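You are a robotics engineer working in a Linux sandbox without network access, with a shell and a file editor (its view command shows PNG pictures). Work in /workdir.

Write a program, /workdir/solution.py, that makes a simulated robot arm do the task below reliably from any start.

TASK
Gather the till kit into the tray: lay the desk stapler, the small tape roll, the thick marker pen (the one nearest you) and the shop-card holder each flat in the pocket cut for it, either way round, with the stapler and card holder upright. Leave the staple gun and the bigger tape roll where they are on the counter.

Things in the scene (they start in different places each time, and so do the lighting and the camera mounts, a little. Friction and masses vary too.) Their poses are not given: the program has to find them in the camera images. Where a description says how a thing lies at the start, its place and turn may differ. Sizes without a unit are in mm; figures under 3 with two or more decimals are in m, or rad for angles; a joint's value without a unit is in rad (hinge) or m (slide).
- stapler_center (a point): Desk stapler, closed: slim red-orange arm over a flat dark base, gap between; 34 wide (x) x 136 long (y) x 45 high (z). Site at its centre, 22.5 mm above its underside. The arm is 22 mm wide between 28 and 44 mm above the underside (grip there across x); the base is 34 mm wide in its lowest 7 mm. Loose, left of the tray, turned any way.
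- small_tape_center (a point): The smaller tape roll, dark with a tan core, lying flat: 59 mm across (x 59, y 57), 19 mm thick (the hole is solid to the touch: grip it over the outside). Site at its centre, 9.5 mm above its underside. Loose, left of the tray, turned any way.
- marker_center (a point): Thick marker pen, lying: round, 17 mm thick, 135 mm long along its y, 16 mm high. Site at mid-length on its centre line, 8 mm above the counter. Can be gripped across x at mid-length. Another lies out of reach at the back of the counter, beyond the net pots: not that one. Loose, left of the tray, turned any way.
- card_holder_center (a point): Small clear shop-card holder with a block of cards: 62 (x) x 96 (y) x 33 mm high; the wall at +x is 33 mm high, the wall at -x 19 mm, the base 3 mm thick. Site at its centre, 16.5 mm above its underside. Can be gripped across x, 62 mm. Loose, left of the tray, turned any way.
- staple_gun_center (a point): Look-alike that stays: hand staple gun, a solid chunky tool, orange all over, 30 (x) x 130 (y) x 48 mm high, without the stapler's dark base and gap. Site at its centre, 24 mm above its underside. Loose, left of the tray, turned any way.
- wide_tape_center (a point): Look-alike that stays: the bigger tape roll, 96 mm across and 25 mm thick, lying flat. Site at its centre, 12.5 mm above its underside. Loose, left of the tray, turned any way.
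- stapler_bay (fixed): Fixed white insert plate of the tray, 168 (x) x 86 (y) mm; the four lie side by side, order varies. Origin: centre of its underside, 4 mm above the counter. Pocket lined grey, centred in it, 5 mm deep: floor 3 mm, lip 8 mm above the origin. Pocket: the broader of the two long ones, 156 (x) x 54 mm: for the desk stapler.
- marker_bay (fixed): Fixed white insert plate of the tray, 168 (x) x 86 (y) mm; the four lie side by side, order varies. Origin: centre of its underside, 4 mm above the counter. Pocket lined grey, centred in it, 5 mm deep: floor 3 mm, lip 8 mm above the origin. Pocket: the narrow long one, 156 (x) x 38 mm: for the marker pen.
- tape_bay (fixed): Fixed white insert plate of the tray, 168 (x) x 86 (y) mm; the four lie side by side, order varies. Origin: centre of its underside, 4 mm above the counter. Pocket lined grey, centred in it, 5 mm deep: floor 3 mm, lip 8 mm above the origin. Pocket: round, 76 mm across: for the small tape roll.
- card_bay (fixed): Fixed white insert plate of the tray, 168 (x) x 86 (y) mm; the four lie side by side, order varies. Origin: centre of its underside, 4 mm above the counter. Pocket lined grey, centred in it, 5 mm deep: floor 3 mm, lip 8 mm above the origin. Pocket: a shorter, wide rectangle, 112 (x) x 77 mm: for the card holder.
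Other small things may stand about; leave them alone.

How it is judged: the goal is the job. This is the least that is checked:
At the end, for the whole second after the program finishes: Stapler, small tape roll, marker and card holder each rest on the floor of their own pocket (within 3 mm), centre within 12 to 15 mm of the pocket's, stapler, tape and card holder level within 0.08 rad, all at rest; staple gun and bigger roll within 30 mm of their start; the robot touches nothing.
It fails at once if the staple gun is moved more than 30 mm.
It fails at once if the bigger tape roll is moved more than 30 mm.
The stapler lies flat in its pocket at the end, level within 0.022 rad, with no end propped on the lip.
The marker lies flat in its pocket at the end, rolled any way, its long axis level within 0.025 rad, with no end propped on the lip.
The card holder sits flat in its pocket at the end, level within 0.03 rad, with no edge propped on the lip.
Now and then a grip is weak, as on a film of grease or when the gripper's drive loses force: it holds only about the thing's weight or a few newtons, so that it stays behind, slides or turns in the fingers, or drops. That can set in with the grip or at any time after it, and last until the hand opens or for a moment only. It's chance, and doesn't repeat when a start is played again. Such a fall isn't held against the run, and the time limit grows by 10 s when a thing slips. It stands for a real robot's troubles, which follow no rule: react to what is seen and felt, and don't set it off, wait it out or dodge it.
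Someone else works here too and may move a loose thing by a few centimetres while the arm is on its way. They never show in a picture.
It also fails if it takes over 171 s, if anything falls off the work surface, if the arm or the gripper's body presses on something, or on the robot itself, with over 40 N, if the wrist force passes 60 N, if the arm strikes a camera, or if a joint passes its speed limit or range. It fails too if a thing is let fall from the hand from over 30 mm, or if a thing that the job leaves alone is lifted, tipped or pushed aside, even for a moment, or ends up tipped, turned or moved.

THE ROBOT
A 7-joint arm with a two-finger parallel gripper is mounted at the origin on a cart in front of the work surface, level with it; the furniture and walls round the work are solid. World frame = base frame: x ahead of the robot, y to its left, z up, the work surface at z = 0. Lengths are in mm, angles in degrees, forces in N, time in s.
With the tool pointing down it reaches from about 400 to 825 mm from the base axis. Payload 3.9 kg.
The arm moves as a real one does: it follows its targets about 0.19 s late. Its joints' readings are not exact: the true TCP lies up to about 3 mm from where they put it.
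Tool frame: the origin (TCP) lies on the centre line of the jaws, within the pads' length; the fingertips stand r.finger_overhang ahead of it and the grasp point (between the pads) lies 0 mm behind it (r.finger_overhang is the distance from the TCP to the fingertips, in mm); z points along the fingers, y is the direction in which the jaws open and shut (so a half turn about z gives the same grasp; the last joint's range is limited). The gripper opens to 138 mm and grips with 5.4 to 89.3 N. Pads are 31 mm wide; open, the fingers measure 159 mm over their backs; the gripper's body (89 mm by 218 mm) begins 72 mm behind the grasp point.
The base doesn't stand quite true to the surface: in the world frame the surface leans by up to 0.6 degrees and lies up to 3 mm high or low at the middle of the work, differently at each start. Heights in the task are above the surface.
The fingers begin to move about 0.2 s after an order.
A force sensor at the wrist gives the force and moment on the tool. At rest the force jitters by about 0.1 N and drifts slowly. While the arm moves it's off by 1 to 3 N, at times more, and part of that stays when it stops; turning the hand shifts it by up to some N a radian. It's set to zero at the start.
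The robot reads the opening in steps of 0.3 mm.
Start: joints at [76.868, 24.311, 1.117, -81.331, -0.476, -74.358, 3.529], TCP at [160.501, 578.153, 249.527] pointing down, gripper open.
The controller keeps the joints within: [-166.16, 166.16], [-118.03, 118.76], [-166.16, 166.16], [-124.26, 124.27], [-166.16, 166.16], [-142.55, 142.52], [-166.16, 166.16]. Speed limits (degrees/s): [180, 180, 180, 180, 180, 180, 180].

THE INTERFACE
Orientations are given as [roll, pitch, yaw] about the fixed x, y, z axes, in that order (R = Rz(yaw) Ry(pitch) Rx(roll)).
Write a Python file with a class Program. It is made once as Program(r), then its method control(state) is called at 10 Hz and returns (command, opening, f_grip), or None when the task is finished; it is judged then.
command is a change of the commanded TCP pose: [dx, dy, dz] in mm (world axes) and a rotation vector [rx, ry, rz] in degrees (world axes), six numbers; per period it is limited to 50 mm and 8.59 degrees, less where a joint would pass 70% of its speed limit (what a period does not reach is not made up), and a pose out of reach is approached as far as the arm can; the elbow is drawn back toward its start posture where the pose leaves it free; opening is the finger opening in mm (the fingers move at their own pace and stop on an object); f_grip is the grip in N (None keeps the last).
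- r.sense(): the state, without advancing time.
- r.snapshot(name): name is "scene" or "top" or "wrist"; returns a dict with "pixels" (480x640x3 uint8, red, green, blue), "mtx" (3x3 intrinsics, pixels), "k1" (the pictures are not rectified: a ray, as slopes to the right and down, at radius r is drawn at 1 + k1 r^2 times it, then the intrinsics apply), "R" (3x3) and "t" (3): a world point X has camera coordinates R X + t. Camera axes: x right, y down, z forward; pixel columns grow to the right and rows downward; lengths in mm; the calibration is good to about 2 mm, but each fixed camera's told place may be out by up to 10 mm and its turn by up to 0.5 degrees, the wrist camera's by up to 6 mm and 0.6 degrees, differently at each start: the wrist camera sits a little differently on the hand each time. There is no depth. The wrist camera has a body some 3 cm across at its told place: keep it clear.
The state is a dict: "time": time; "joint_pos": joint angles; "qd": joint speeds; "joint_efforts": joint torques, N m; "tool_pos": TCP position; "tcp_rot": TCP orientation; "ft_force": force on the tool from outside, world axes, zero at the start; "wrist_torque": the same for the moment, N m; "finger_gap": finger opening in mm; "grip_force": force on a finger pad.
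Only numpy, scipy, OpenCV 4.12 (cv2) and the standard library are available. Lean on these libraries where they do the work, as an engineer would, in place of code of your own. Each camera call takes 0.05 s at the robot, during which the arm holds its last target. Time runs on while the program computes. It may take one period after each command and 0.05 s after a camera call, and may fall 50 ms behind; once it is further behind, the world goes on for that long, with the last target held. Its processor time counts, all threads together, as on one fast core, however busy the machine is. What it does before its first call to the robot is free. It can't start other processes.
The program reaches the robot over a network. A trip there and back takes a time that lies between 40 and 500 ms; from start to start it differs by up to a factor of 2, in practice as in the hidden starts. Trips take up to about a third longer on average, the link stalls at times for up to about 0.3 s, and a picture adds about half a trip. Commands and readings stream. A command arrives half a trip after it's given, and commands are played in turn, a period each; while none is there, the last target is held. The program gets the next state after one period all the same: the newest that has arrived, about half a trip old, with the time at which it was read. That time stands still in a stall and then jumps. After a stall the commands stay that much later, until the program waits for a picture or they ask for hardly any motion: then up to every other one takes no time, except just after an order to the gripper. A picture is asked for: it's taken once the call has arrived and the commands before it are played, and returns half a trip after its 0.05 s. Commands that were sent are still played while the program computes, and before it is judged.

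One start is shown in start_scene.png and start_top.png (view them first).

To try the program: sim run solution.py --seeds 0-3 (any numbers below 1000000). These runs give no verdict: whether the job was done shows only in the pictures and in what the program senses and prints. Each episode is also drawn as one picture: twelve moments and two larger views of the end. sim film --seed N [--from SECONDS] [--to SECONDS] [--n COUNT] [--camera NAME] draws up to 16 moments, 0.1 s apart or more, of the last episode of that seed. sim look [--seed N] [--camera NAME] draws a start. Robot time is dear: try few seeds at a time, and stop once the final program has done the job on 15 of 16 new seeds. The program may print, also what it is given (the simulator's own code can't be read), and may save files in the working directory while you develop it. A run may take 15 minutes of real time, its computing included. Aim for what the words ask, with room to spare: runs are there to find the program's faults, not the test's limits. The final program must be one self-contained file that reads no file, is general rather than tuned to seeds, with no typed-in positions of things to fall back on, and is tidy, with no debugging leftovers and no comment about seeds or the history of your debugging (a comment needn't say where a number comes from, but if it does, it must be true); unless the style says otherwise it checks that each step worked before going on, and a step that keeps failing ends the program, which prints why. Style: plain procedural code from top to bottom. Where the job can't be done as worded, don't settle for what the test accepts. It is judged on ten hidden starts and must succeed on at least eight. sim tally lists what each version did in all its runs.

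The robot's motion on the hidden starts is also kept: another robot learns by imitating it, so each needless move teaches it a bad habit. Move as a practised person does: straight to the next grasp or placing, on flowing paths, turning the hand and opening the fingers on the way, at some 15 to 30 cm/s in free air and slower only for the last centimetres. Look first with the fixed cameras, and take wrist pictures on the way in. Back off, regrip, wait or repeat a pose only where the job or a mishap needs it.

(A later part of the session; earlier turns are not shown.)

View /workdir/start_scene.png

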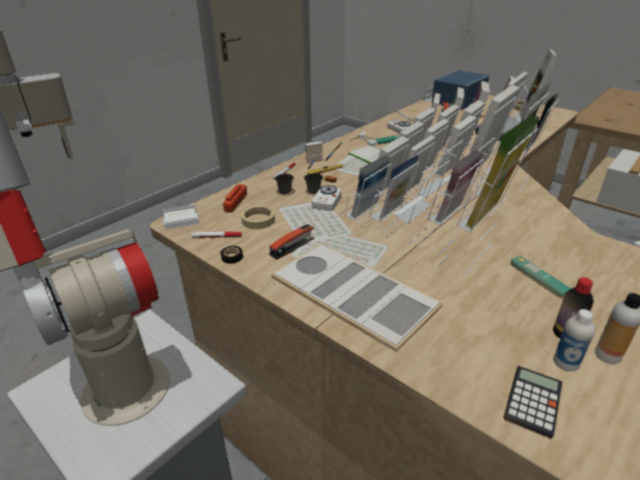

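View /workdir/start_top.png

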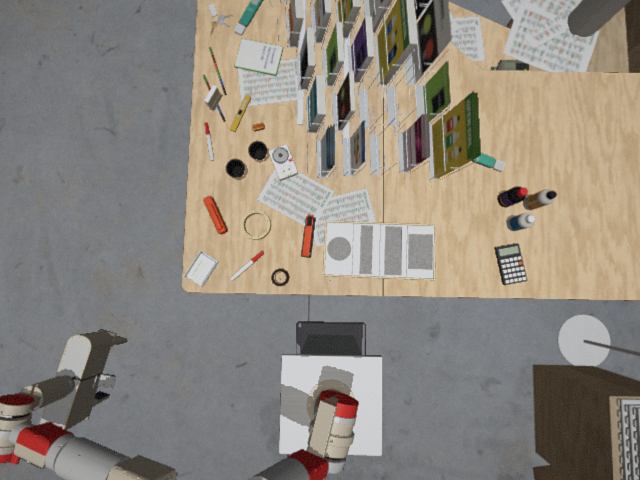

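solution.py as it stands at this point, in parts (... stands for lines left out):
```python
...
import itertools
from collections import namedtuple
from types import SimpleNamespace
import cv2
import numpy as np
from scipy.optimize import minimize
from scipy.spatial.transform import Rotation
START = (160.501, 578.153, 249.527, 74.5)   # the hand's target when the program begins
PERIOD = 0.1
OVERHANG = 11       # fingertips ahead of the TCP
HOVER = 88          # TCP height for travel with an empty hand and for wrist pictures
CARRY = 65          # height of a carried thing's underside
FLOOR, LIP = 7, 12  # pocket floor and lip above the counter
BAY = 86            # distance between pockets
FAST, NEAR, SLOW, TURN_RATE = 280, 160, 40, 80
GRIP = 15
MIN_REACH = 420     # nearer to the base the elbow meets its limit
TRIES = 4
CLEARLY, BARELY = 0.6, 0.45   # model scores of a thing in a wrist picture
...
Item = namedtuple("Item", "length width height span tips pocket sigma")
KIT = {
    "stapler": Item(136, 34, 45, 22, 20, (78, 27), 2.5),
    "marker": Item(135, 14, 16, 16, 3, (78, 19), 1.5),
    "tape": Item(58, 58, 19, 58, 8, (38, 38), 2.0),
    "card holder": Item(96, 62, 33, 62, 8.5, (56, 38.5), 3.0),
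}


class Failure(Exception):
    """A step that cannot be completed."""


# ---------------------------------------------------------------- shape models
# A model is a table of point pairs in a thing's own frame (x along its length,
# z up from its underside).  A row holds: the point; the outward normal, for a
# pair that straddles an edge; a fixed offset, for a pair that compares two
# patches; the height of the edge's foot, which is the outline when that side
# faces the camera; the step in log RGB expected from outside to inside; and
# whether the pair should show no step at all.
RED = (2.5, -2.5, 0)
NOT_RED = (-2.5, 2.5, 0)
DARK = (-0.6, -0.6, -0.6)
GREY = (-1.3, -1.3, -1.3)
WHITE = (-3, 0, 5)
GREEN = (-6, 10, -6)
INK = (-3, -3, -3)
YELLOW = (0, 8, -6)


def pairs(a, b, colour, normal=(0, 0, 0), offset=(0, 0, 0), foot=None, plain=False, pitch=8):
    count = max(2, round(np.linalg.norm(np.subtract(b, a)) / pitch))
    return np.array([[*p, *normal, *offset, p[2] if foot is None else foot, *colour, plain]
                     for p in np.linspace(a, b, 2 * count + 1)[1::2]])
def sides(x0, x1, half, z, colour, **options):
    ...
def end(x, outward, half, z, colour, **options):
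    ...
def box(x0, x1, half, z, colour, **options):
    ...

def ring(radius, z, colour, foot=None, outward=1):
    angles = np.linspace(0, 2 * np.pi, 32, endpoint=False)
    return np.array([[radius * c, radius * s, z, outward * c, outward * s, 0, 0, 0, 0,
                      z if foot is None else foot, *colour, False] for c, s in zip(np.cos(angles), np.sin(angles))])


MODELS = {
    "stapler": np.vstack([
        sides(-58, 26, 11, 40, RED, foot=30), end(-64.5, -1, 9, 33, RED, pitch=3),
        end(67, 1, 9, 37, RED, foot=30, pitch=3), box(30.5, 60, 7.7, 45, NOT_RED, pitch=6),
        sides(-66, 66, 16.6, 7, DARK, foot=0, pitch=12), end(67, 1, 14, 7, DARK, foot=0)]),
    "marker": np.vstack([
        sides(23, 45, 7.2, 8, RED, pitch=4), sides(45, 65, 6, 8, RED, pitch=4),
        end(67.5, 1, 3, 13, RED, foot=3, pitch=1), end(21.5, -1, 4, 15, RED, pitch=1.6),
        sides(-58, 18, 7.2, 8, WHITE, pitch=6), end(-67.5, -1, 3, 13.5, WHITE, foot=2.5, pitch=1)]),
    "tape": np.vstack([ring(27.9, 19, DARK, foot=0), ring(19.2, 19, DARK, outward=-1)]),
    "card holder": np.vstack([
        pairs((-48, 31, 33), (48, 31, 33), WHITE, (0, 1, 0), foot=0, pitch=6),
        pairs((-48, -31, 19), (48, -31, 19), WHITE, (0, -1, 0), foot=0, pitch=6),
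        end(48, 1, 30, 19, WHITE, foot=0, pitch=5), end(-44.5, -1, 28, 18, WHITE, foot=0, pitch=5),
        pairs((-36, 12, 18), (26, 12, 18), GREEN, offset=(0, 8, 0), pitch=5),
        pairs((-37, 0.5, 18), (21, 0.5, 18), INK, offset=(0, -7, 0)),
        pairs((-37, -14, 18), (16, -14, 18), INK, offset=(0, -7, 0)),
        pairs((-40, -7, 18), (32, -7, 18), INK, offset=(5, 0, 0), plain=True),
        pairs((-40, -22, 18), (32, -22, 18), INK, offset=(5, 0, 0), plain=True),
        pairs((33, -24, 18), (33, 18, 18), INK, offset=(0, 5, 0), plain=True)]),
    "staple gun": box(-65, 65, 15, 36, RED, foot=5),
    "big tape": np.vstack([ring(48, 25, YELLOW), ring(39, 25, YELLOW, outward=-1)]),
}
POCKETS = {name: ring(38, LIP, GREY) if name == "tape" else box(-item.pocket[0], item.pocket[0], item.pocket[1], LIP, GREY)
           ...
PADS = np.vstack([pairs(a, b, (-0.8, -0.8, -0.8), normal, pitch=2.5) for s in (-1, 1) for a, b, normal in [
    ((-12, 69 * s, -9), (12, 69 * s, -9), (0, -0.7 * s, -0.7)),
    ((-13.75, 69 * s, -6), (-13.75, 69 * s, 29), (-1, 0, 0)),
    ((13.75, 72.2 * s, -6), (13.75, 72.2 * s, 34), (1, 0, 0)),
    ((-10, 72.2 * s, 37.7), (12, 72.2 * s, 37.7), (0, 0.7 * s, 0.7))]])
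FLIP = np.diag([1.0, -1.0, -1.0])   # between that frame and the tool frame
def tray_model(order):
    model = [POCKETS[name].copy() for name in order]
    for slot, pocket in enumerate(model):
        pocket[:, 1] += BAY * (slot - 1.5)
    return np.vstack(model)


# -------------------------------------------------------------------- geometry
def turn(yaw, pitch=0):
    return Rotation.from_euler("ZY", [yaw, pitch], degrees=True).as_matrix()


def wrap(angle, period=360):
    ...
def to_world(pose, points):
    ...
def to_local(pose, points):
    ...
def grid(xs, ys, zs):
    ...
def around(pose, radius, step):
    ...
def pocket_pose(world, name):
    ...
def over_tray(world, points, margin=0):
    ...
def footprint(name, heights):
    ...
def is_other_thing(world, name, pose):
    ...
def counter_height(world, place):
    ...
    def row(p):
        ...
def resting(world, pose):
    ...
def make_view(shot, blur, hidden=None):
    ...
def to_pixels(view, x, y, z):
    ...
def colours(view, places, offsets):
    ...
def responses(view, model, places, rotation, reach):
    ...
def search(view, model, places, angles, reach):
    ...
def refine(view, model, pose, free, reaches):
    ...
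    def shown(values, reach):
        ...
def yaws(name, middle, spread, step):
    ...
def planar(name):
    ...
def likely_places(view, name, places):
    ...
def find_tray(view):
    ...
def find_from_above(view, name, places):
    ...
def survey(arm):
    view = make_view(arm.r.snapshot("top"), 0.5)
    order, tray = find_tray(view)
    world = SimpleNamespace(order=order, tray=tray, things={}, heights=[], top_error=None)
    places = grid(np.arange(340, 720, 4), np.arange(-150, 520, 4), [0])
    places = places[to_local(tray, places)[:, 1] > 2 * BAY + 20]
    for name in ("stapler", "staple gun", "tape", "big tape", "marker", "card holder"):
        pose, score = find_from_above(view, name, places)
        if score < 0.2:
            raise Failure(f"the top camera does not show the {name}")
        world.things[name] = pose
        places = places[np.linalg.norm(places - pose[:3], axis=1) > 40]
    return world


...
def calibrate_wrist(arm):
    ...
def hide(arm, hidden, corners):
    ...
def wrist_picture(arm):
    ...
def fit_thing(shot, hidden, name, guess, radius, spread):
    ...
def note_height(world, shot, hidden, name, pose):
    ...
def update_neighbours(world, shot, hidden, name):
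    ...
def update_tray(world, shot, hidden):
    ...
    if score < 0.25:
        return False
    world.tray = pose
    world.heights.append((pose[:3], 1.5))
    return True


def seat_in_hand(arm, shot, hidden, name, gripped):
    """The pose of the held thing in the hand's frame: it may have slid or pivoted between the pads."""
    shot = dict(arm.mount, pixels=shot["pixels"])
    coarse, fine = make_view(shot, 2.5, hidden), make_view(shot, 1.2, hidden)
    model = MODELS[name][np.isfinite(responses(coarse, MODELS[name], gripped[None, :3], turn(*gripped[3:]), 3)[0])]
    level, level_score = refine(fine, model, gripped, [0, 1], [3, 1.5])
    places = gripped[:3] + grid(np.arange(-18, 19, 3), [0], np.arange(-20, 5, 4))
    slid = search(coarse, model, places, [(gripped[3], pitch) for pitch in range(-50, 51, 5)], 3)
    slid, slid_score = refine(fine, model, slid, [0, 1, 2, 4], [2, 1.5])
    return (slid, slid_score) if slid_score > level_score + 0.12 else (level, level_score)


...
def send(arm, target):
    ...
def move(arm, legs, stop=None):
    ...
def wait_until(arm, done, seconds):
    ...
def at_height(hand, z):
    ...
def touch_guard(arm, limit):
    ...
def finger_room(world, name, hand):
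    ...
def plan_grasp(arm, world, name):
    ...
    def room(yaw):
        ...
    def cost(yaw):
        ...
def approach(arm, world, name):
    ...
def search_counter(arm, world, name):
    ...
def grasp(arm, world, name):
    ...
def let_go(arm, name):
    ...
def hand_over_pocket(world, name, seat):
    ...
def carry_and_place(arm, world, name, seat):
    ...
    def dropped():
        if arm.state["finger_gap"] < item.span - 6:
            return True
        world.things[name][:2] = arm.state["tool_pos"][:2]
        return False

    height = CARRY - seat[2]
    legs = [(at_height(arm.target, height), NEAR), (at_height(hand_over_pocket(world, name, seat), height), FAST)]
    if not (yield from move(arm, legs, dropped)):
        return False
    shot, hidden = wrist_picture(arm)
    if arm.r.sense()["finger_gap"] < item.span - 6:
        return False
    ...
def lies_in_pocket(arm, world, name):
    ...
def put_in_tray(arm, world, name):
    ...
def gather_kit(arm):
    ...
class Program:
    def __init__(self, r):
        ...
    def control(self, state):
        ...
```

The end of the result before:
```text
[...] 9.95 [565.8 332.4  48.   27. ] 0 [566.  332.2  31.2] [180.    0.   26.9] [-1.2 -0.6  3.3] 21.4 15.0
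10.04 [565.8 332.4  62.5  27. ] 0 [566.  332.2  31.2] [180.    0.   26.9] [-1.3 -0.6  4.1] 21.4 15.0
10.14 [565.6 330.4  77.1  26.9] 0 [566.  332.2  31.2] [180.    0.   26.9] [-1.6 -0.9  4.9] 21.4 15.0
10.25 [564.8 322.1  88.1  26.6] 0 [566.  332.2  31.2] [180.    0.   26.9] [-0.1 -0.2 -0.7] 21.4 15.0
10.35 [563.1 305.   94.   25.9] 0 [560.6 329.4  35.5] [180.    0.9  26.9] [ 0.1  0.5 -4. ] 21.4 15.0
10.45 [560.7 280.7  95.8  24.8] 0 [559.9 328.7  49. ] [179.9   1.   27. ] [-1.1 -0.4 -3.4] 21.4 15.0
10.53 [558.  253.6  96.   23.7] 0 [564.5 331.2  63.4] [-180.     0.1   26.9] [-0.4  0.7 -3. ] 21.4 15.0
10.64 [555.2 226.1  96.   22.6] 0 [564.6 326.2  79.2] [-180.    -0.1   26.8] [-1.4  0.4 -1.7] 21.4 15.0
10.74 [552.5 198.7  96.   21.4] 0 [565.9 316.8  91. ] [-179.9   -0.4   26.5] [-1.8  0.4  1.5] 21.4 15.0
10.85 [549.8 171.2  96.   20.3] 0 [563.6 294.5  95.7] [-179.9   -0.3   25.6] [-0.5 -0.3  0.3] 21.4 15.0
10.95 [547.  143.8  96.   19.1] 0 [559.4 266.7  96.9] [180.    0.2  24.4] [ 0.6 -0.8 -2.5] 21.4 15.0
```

```bash
cd /workdir; python3 - <<'E'
import pickle,glob,numpy as np
from scipy.optimize import least_squares
from scipy.spatial.transform import Rotation as Ro
for f in glob.glob('data/run_5[0-2]*.pkl')[:4]:
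    S=[s[0] for s in pickle.load(open(f,'rb'))['st']]
    q=np.radians([s['joint_pos'] for s in S]);p=np.array([s['tool_pos'] for s in S]);Z=Ro.from_euler('xyz',[s['tcp_rot'] for s in S],degrees=True).as_matrix()[:,:,2]
    def res(x): return np.linalg.norm(p-x[0]*Z-[0,0,x[1]],axis=1)-np.sqrt(x[2]+x[3]*np.cos(q[:,3])+x[4]*np.sin(q[:,3]))
    r=least_squares(res,[400,360,3e5,3e5,0],x_scale=[1,1,1e3,1e3,1e3]);x=r.x
    d=np.sqrt(x[2]+x[3]*np.cos(np.radians(124.26))-x[4]*np.sin(np.radians(124.26)))
    print(x.round(),res(x).std(),[np.sqrt(d*d-(z+x[0]-x[1])**2).round() for z in(12,30,88)])
E
python3 - <<'E'
s=open('/workdir/solution.py').read()
def rep(a,b):
    global s
    assert s.count(a)==1,a
    s=s.replace(a,b)
def between(a,b,new):
    global s
    i=s.index(a);j=s.index(b,i);s=s[:i]+new+s[j:]
between('    "marker": np.vstack([','    "big tape"','''    "marker": np.vstack([
        sides(23, 45, 7.2, 8, RED, pitch=4), sides(45, 65, 6, 8, RED, pitch=4),
        end(67.5, 1, 3, 13, RED, foot=3, pitch=1), end(21.5, -1, 4, 15, RED, pitch=1.6),
        sides(-58, 18, 7.2, 8, WHITE), end(-67.5, -1, 3, 13.5, WHITE, foot=2.5, pitch=1),
        # the round barrel is brighter on top than on its flanks
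        *[pairs((-56, 0, 15), (18, 0, 15), BRIGHT, offset=(0, 6.3 * s, -4)) for s in (-1, 1)]]),
    "tape": np.vstack([ring(27.9, 19, DARK, foot=0), ring(19.2, 19, DARK, outward=-1)]),
    "card holder": np.vstack([
        pairs((-48, 31, 33), (48, 31, 33), WHITE, (0, 1, 0), foot=0, pitch=6),
        pairs((-48, -31, 19), (48, -31, 19), WHITE, (0, -1, 0), foot=0, pitch=6),
        *[end(43 * s, s, 27, 18, WHITE, pitch=6) for s in (-1, 1)],
        *[end(48 * s, s, 28, 3, WHITE, foot=0) for s in (-1, 1)],
        lettering(-35.5, 28, 12, GREEN, 8), lettering(-36, 23, 0.5, INK, -7), lettering(-36, 18, -14, INK, -7),
        *[pairs((-39, y, 18), (33, y, 18), INK, offset=(5, 0, 0), plain=True) for y in (-7, -22)],
        pairs((35, -24, 18), (35, 18, 18), INK, offset=(0, 5, 0), plain=True)]),
    "staple gun": box(-65, 65, 15, 38, RED, foot=0),
''')
rep('''MODELS = {''','''def lettering(x0, x1, y, colour, beside):
    """A line of print on the top card: darker than the paper beside it and beyond either end."""
    ends = [pairs((x - 4 * s, y, 18), (x - 0.5 * s, y, 18), colour, offset=(5.5 * s, 0, 0), pitch=0.9)
            for x, s in ((x0, -1), (x1, 1))]
    return np.vstack([pairs((x0, y, 18), (x1, y, 18), colour, offset=(0, beside, 0), pitch=6), *ends])


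MODELS = {''')
rep('INK = (-3, -3, -3)','INK = (-3, -3, -3)\nBRIGHT = (2, 2, 2)')
between('    level, level_score = refine(fine','# ------------------------------------','''    level, level_score = refine(fine, model, gripped, [0], [3, 1.5])
    places = gripped[:3] + grid(np.arange(-18, 19, 3), [0], np.arange(-20, 5, 4))
    slid = search(coarse, model, places, [(gripped[3], pitch) for pitch in range(-50, 51, 5)], 3)
    slid, slid_score = refine(fine, model, slid, [0, 2, 4], [2, 1.5])
    if slid_score > max(level_score + 0.15, CLEARLY):
        return slid, slid_score
    return (level if level_score > CLEARLY else gripped), level_score


''')
open('/workdir/solution.py','w').write(s)
E
cat > re.py <<'E'
E
rm re.py; cat > refit.py <<'E'
import pickle,glob,sys
from solution import *
import solution as S
np.set_printoptions(precision=1,suppress=True,linewidth=200)
name=sys.argv[1];ims=[]
for f in sys.argv[2:] or sorted(glob.glob('data/run_*.pkl')):
    L=pickle.load(open(f,'rb'));done=set()
    for n,t,i,a,r,dt in L['calls']:
        if n not in('seat_in_hand','fit_thing') or a[0]!=name or i in done or (n=='fit_thing' and a[2]==32):continue
        done.add(i);p=L['pics'][i]
        arm=SimpleNamespace(mount=L['mount'],camera_shift=L['shift'],r=SimpleNamespace(snapshot=lambda n:p,sense=lambda:p['st']))
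        shot,hid=wrist_picture(arm)
        if n=='seat_in_hand':
            rf=S.refine;o=[]
            def g(*a): o.append(rf(*a));return o[-1]
            S.refine=g;q,sc=seat_in_hand(arm,shot,hid,*a);S.refine=rf;v=L['mount']
            print(len(ims),f[9:15],'  seat',*['%s %.2f'%x for x in o])
        else:
            q,sc=fit_thing(shot,hid,*a);v=shot
            z=refine(make_view(shot,.8,hid),MODELS[name],q,sorted(planar(name)+[2]),[1.5,1])[0][2]-q[2]
            print(len(ims),f[9:15],a[2],q-r[0],'%.2f was %.2f dz %.1f'%(sc,r[1],z))
        im=p['pixels'].copy();X=to_world(q,footprint(name,[3]) if 0 else MODELS[name][:,:3])
        for u in np.column_stack(to_pixels(v,*(X@v['R'].T+v['t']).T)): cv2.circle(im,tuple(u.round().astype(int)),1,(255,0,255) if name[0]=='c' else (0,255,0),-1)
        im=im[110:410,210:423].copy();cv2.putText(im,str(len(ims)),(5,20),0,.6,(255,0,255),2);ims.append(im)
while len(ims)%9: ims.append(ims[0]*0)
cv2.imwrite('pics/re_%s.png'%name[:4],np.vstack([np.hstack(ims[i:i+9]) for i in range(0,len(ims),9)])[...,::-1])
E
python3 refit.py "card holder"; python3 refit.py marker
```

View /workdir/pics/re_card.png

View /workdir/pics/re_mark.png

```text
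[ 2.20000e+02  1.66000e+02 -1.66845e+05  3.59752e+05 -5.64893e+05] 7.569283990664011 [np.float64(305.0), np.float64(301.0), np.float64(278.0)]
[4.62000e+02 3.52000e+02 5.11869e+05 4.28737e+05 9.40770e+04] 6.072441399604423 [np.float64(422.0), np.float64(416.0), np.float64(392.0)]
[ 2.19000e+02  1.14000e+02  2.36282e+05  3.89038e+05 -1.81153e+05] 4.835210323116625 [np.float64(391.0), np.float64(386.0), np.float64(360.0)]
[ 4.18000e+02  3.01000e+02  2.23717e+05  4.00363e+05 -1.99249e+05] 7.3829133642046845 [np.float64(383.0), np.float64(376.0), np.float64(348.0)]
0 501.65 24 [-0.6 -0.3  0.   0.8  0. ] 0.81 was 0.91 dz 4.0
1 501.65   seat [  0.1   0.  -19.5   0.    0. ] 0.79 [  0.4   0.  -18.9   0.    0.4] 0.79
2 501.65 20 [-0.3 -0.1  0.   0.3  0. ] 0.77 was 0.79 dz -0.5
3 510.19 24 [ 0.5 -4.5  0.   0.3  0. ] 0.83 was 0.74 dz 1.7
4 510.19   seat [   4.1    0.   -19.5 -180.     0. ] 0.66 [   5.3    0.   -16.8 -180.     0.2] 0.68
5 510.19 20 [-4.8  0.3  0.  -0.   0. ] 0.71 was 0.71 dz 0.8
6 510.19 24 [-4.5  0.   0.   0.2  0. ] 0.73 was 0.73 dz 0.2
7 510.19   seat [   5.4    0.   -19.5 -180.     0. ] 0.50 [  -3.6    0.   -18.9 -180.     1.6] 0.72
8 510.19 20 [-4.4 -0.   0.  -0.2  0. ] 0.74 was 0.67 dz -0.2
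9 518.29 24 [-1.   0.5  0.   0.3  0. ] 0.75 was 0.80 dz 5.1
10 518.29   seat [ -0.3   0.  -19.5   0.    0. ] 0.67 [  1.6   0.  -21.2   0.   -7. ] 0.68
11 518.29 20 [-0.7  0.1  0.  -0.   0. ] 0.64 was 0.68 dz 2.8
12 519.65 24 [0.7 5.1 0.  0.6 0. ] 0.58 was 0.57 dz -2.1
13 519.65   seat [  -2.4    0.   -19.5 -180.     0. ] 0.80 [  -1.     0.   -17.2 -180.     1.6] 0.81
14 519.65 20 [-4.7 -0.4  0.   0.4  0. ] 0.70 was 0.60 dz -0.4
15 521.61 24 [-3.7  2.9  0.   0.5  0. ] 0.75 was 0.77 dz 3.2
16 521.61   seat [   5.3    0.   -19.5 -180.     0. ] 0.48 [  -2.3    0.   -19.1 -180.     5.4] 0.71
17 521.61 20 [-3.6 -0.1  0.  -0.3  0. ] 0.71 was 0.64 dz -0.0
18 524.24 24 [ 0.2 -0.7  0.   0.2  0. ] 0.71 was 0.71 dz 1.1
19 524.24   seat [ -0.1   0.  -19.5   0.    0. ] 0.74 [  1.    0.  -17.1   0.   -3.8] 0.77
20 524.24 20 [-0.3 -0.   0.  -0.2  0. ] 0.77 was 0.78 dz 1.5
21 533.56 24 [-0.7 -1.2  0.   0.   0. ] 0.77 was 0.88 dz 5.1
22 533.56   seat [ -1.6   0.  -19.5   0.    0. ] 0.74 [  0.4   0.  -15.5   0.   -4.5] 0.76
23 533.56 20 [-0.1 -0.1  0.  -0.2  0. ] 0.71 was 0.79 dz -0.2
24 541.41 24 [-4.6 -0.9  0.   0.8  0. ] 0.86 was 0.76 dz 1.6
25 541.41   seat [   5.4    0.   -19.5 -180.     0. ] 0.48 [  -3.1    0.   -16.6 -180.     1.5] 0.74
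26 541.41 20 [-2.5 -0.2  0.   0.3  0. ] 0.70 was 0.69 dz -0.8
27 553.07 24 [-3.6  2.2  0.   0.7  0. ] 0.80 was 0.85 dz 5.8
28 553.07   seat [   6.     0.   -19.5 -180.     0. ] 0.42 [  -2.3    0.   -14.3 -180.     2.6] 0.86
29 553.07 20 [23.5 -3.8  0.  -0.1  0. ] 0.78 was 0.57 dz 1.1
30 553.07 24 [-3.7  0.6  0.  -0.1  0. ] 0.77 was 0.72 dz 1.4
31 553.07   seat [   5.3    0.   -19.5 -180.     0. ] 0.45 [  -3.7    0.   -17.6 -180.     0.7] 0.87
32 553.07 20 [ 4.3 -0.6  0.  -0.3  0. ] 0.76 was 0.72 dz 1.4
0 501.65 24 [0.8 0.9 0.  0.4 0. ] 0.80 was 0.73 dz 0.2
1 501.65   seat [  1.2   0.  -14.5   0.    0. ] 0.92 [  2.6   0.  -19.7   0.   -7.8] 0.92
2 501.65 20 [0.8 0.2 0.  0.1 0. ] 0.72 was 0.60 dz -1.4
3 505.73 24 [0.  0.1 0.  0.1 0. ] 0.96 was 0.96 dz 2.9
4 505.73   seat [  1.4   0.  -14.    0.    0. ] 0.88 [  2.6   0.  -20.7   0.  -11.1] 0.93
5 505.73 20 [ 0.   1.4  0.  -2.   0. ] 0.69 was 0.59 dz -3.8
6 510.19 24 [0.4 0.2 0.  0.3 0. ] 0.96 was 0.96 dz -2.2
7 510.19   seat [  -0.3    0.   -14.  -180.     0. ] 0.66 [  -0.8    0.   -14.5 -180.    -3.8] 0.67
8 510.19 20 [-0.   0.1  0.  -0.1  0. ] 0.81 was 0.74 dz -1.9
9 518.29 24 [0.4 0.8 0.  0.7 0. ] 0.93 was 0.96 dz -1.6
10 518.29   seat [  -0.6    0.   -14.  -180.     0. ] 0.49 [   3.5    0.    -9.5 -180.    13.6] 0.57
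11 518.29 20 [-0.   0.5  0.   0.   0. ] 0.86 was 0.83 dz 0.2
12 519.65 24 [0.1 0.1 0.  0.1 0. ] 0.95 was 0.96 dz -2.1
13 519.65   seat [  -1.    0.  -14. -180.    0.] 0.56 [  -3.3    0.   -15.7 -180.   -22. ] 0.63
14 519.65 20 [ 0.  -0.1  0.  -0.1  0. ] 0.76 was 0.67 dz -5.5
15 521.61 24 [ 0.3 -0.6  0.  -0.5  0. ] 0.92 was 0.94 dz -1.9
16 521.61   seat [   0.3    0.   -14.  -180.     0. ] 0.21 [ -16.9    0.   -34.  -180.    35.7] 0.46
17 521.61 20 [ 0.1 -0.6  0.  -0.6  0. ] 0.80 was 0.77 dz 1.2
18 521.61 24 [ 0.  -0.5  0.  -0.6  0. ] 0.80 was 0.76 dz 0.8
19 521.61   seat [   0.6    0.   -16.5 -180.     0. ] 0.14 [ -12.7    0.   -34.  -180.    18.9] 0.26
20 521.61 20 [-0.  -0.7  0.  -0.3  0. ] 0.77 was 0.74 dz -4.0
21 524.24 24 [-0.  -0.3  0.   0.   0. ] 0.94 was 0.89 dz 1.2
22 524.24   seat [   5.2    0.   -14.5 -180.     0. ] 0.56 [  -0.4    0.   -13.3 -180.   -27.3] 0.77
23 524.24 20 [ 1.  -0.3  0.   0.6  0. ] 0.73 was 0.70 dz -5.1
24 533.56 24 [-1.  -1.3  0.   1.   0. ] 0.43 was 0.49 dz -5.7
25 533.56   seat [  0.8   0.  -14.    0.    0. ] 0.92 [  6.5   0.  -18.9   0.  -17.1] 0.91
26 533.56 20 [-0.2 -0.9  0.   1.5  0. ] 0.72 was 0.63 dz 1.3
27 541.41 24 [-0.1 -0.1  0.   0.   0. ] 0.94 was 0.96 dz -2.5
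28 541.41   seat [  -1.    0.  -14. -180.    0.] 0.77 [  -2.7    0.   -13.8 -180.   -12.7] 0.77
29 541.41 20 [ 0.1 -0.1  0.  -0.   0. ] 0.76 was 0.71 dz -3.7
30 553.07 24 [ 4.  -0.8  0.   5.1  0. ] 0.55 was 0.61 dz -4.7
31 553.07   seat [  1.7   0.  -14.    0.    0. ] 0.93 [  2.1   0.  -15.4   0.   -4.1] 0.96
32 553.07 20 [-0.3 -0.   0.   0.5  0. ] 0.78 was 0.70 dz 0.2
```

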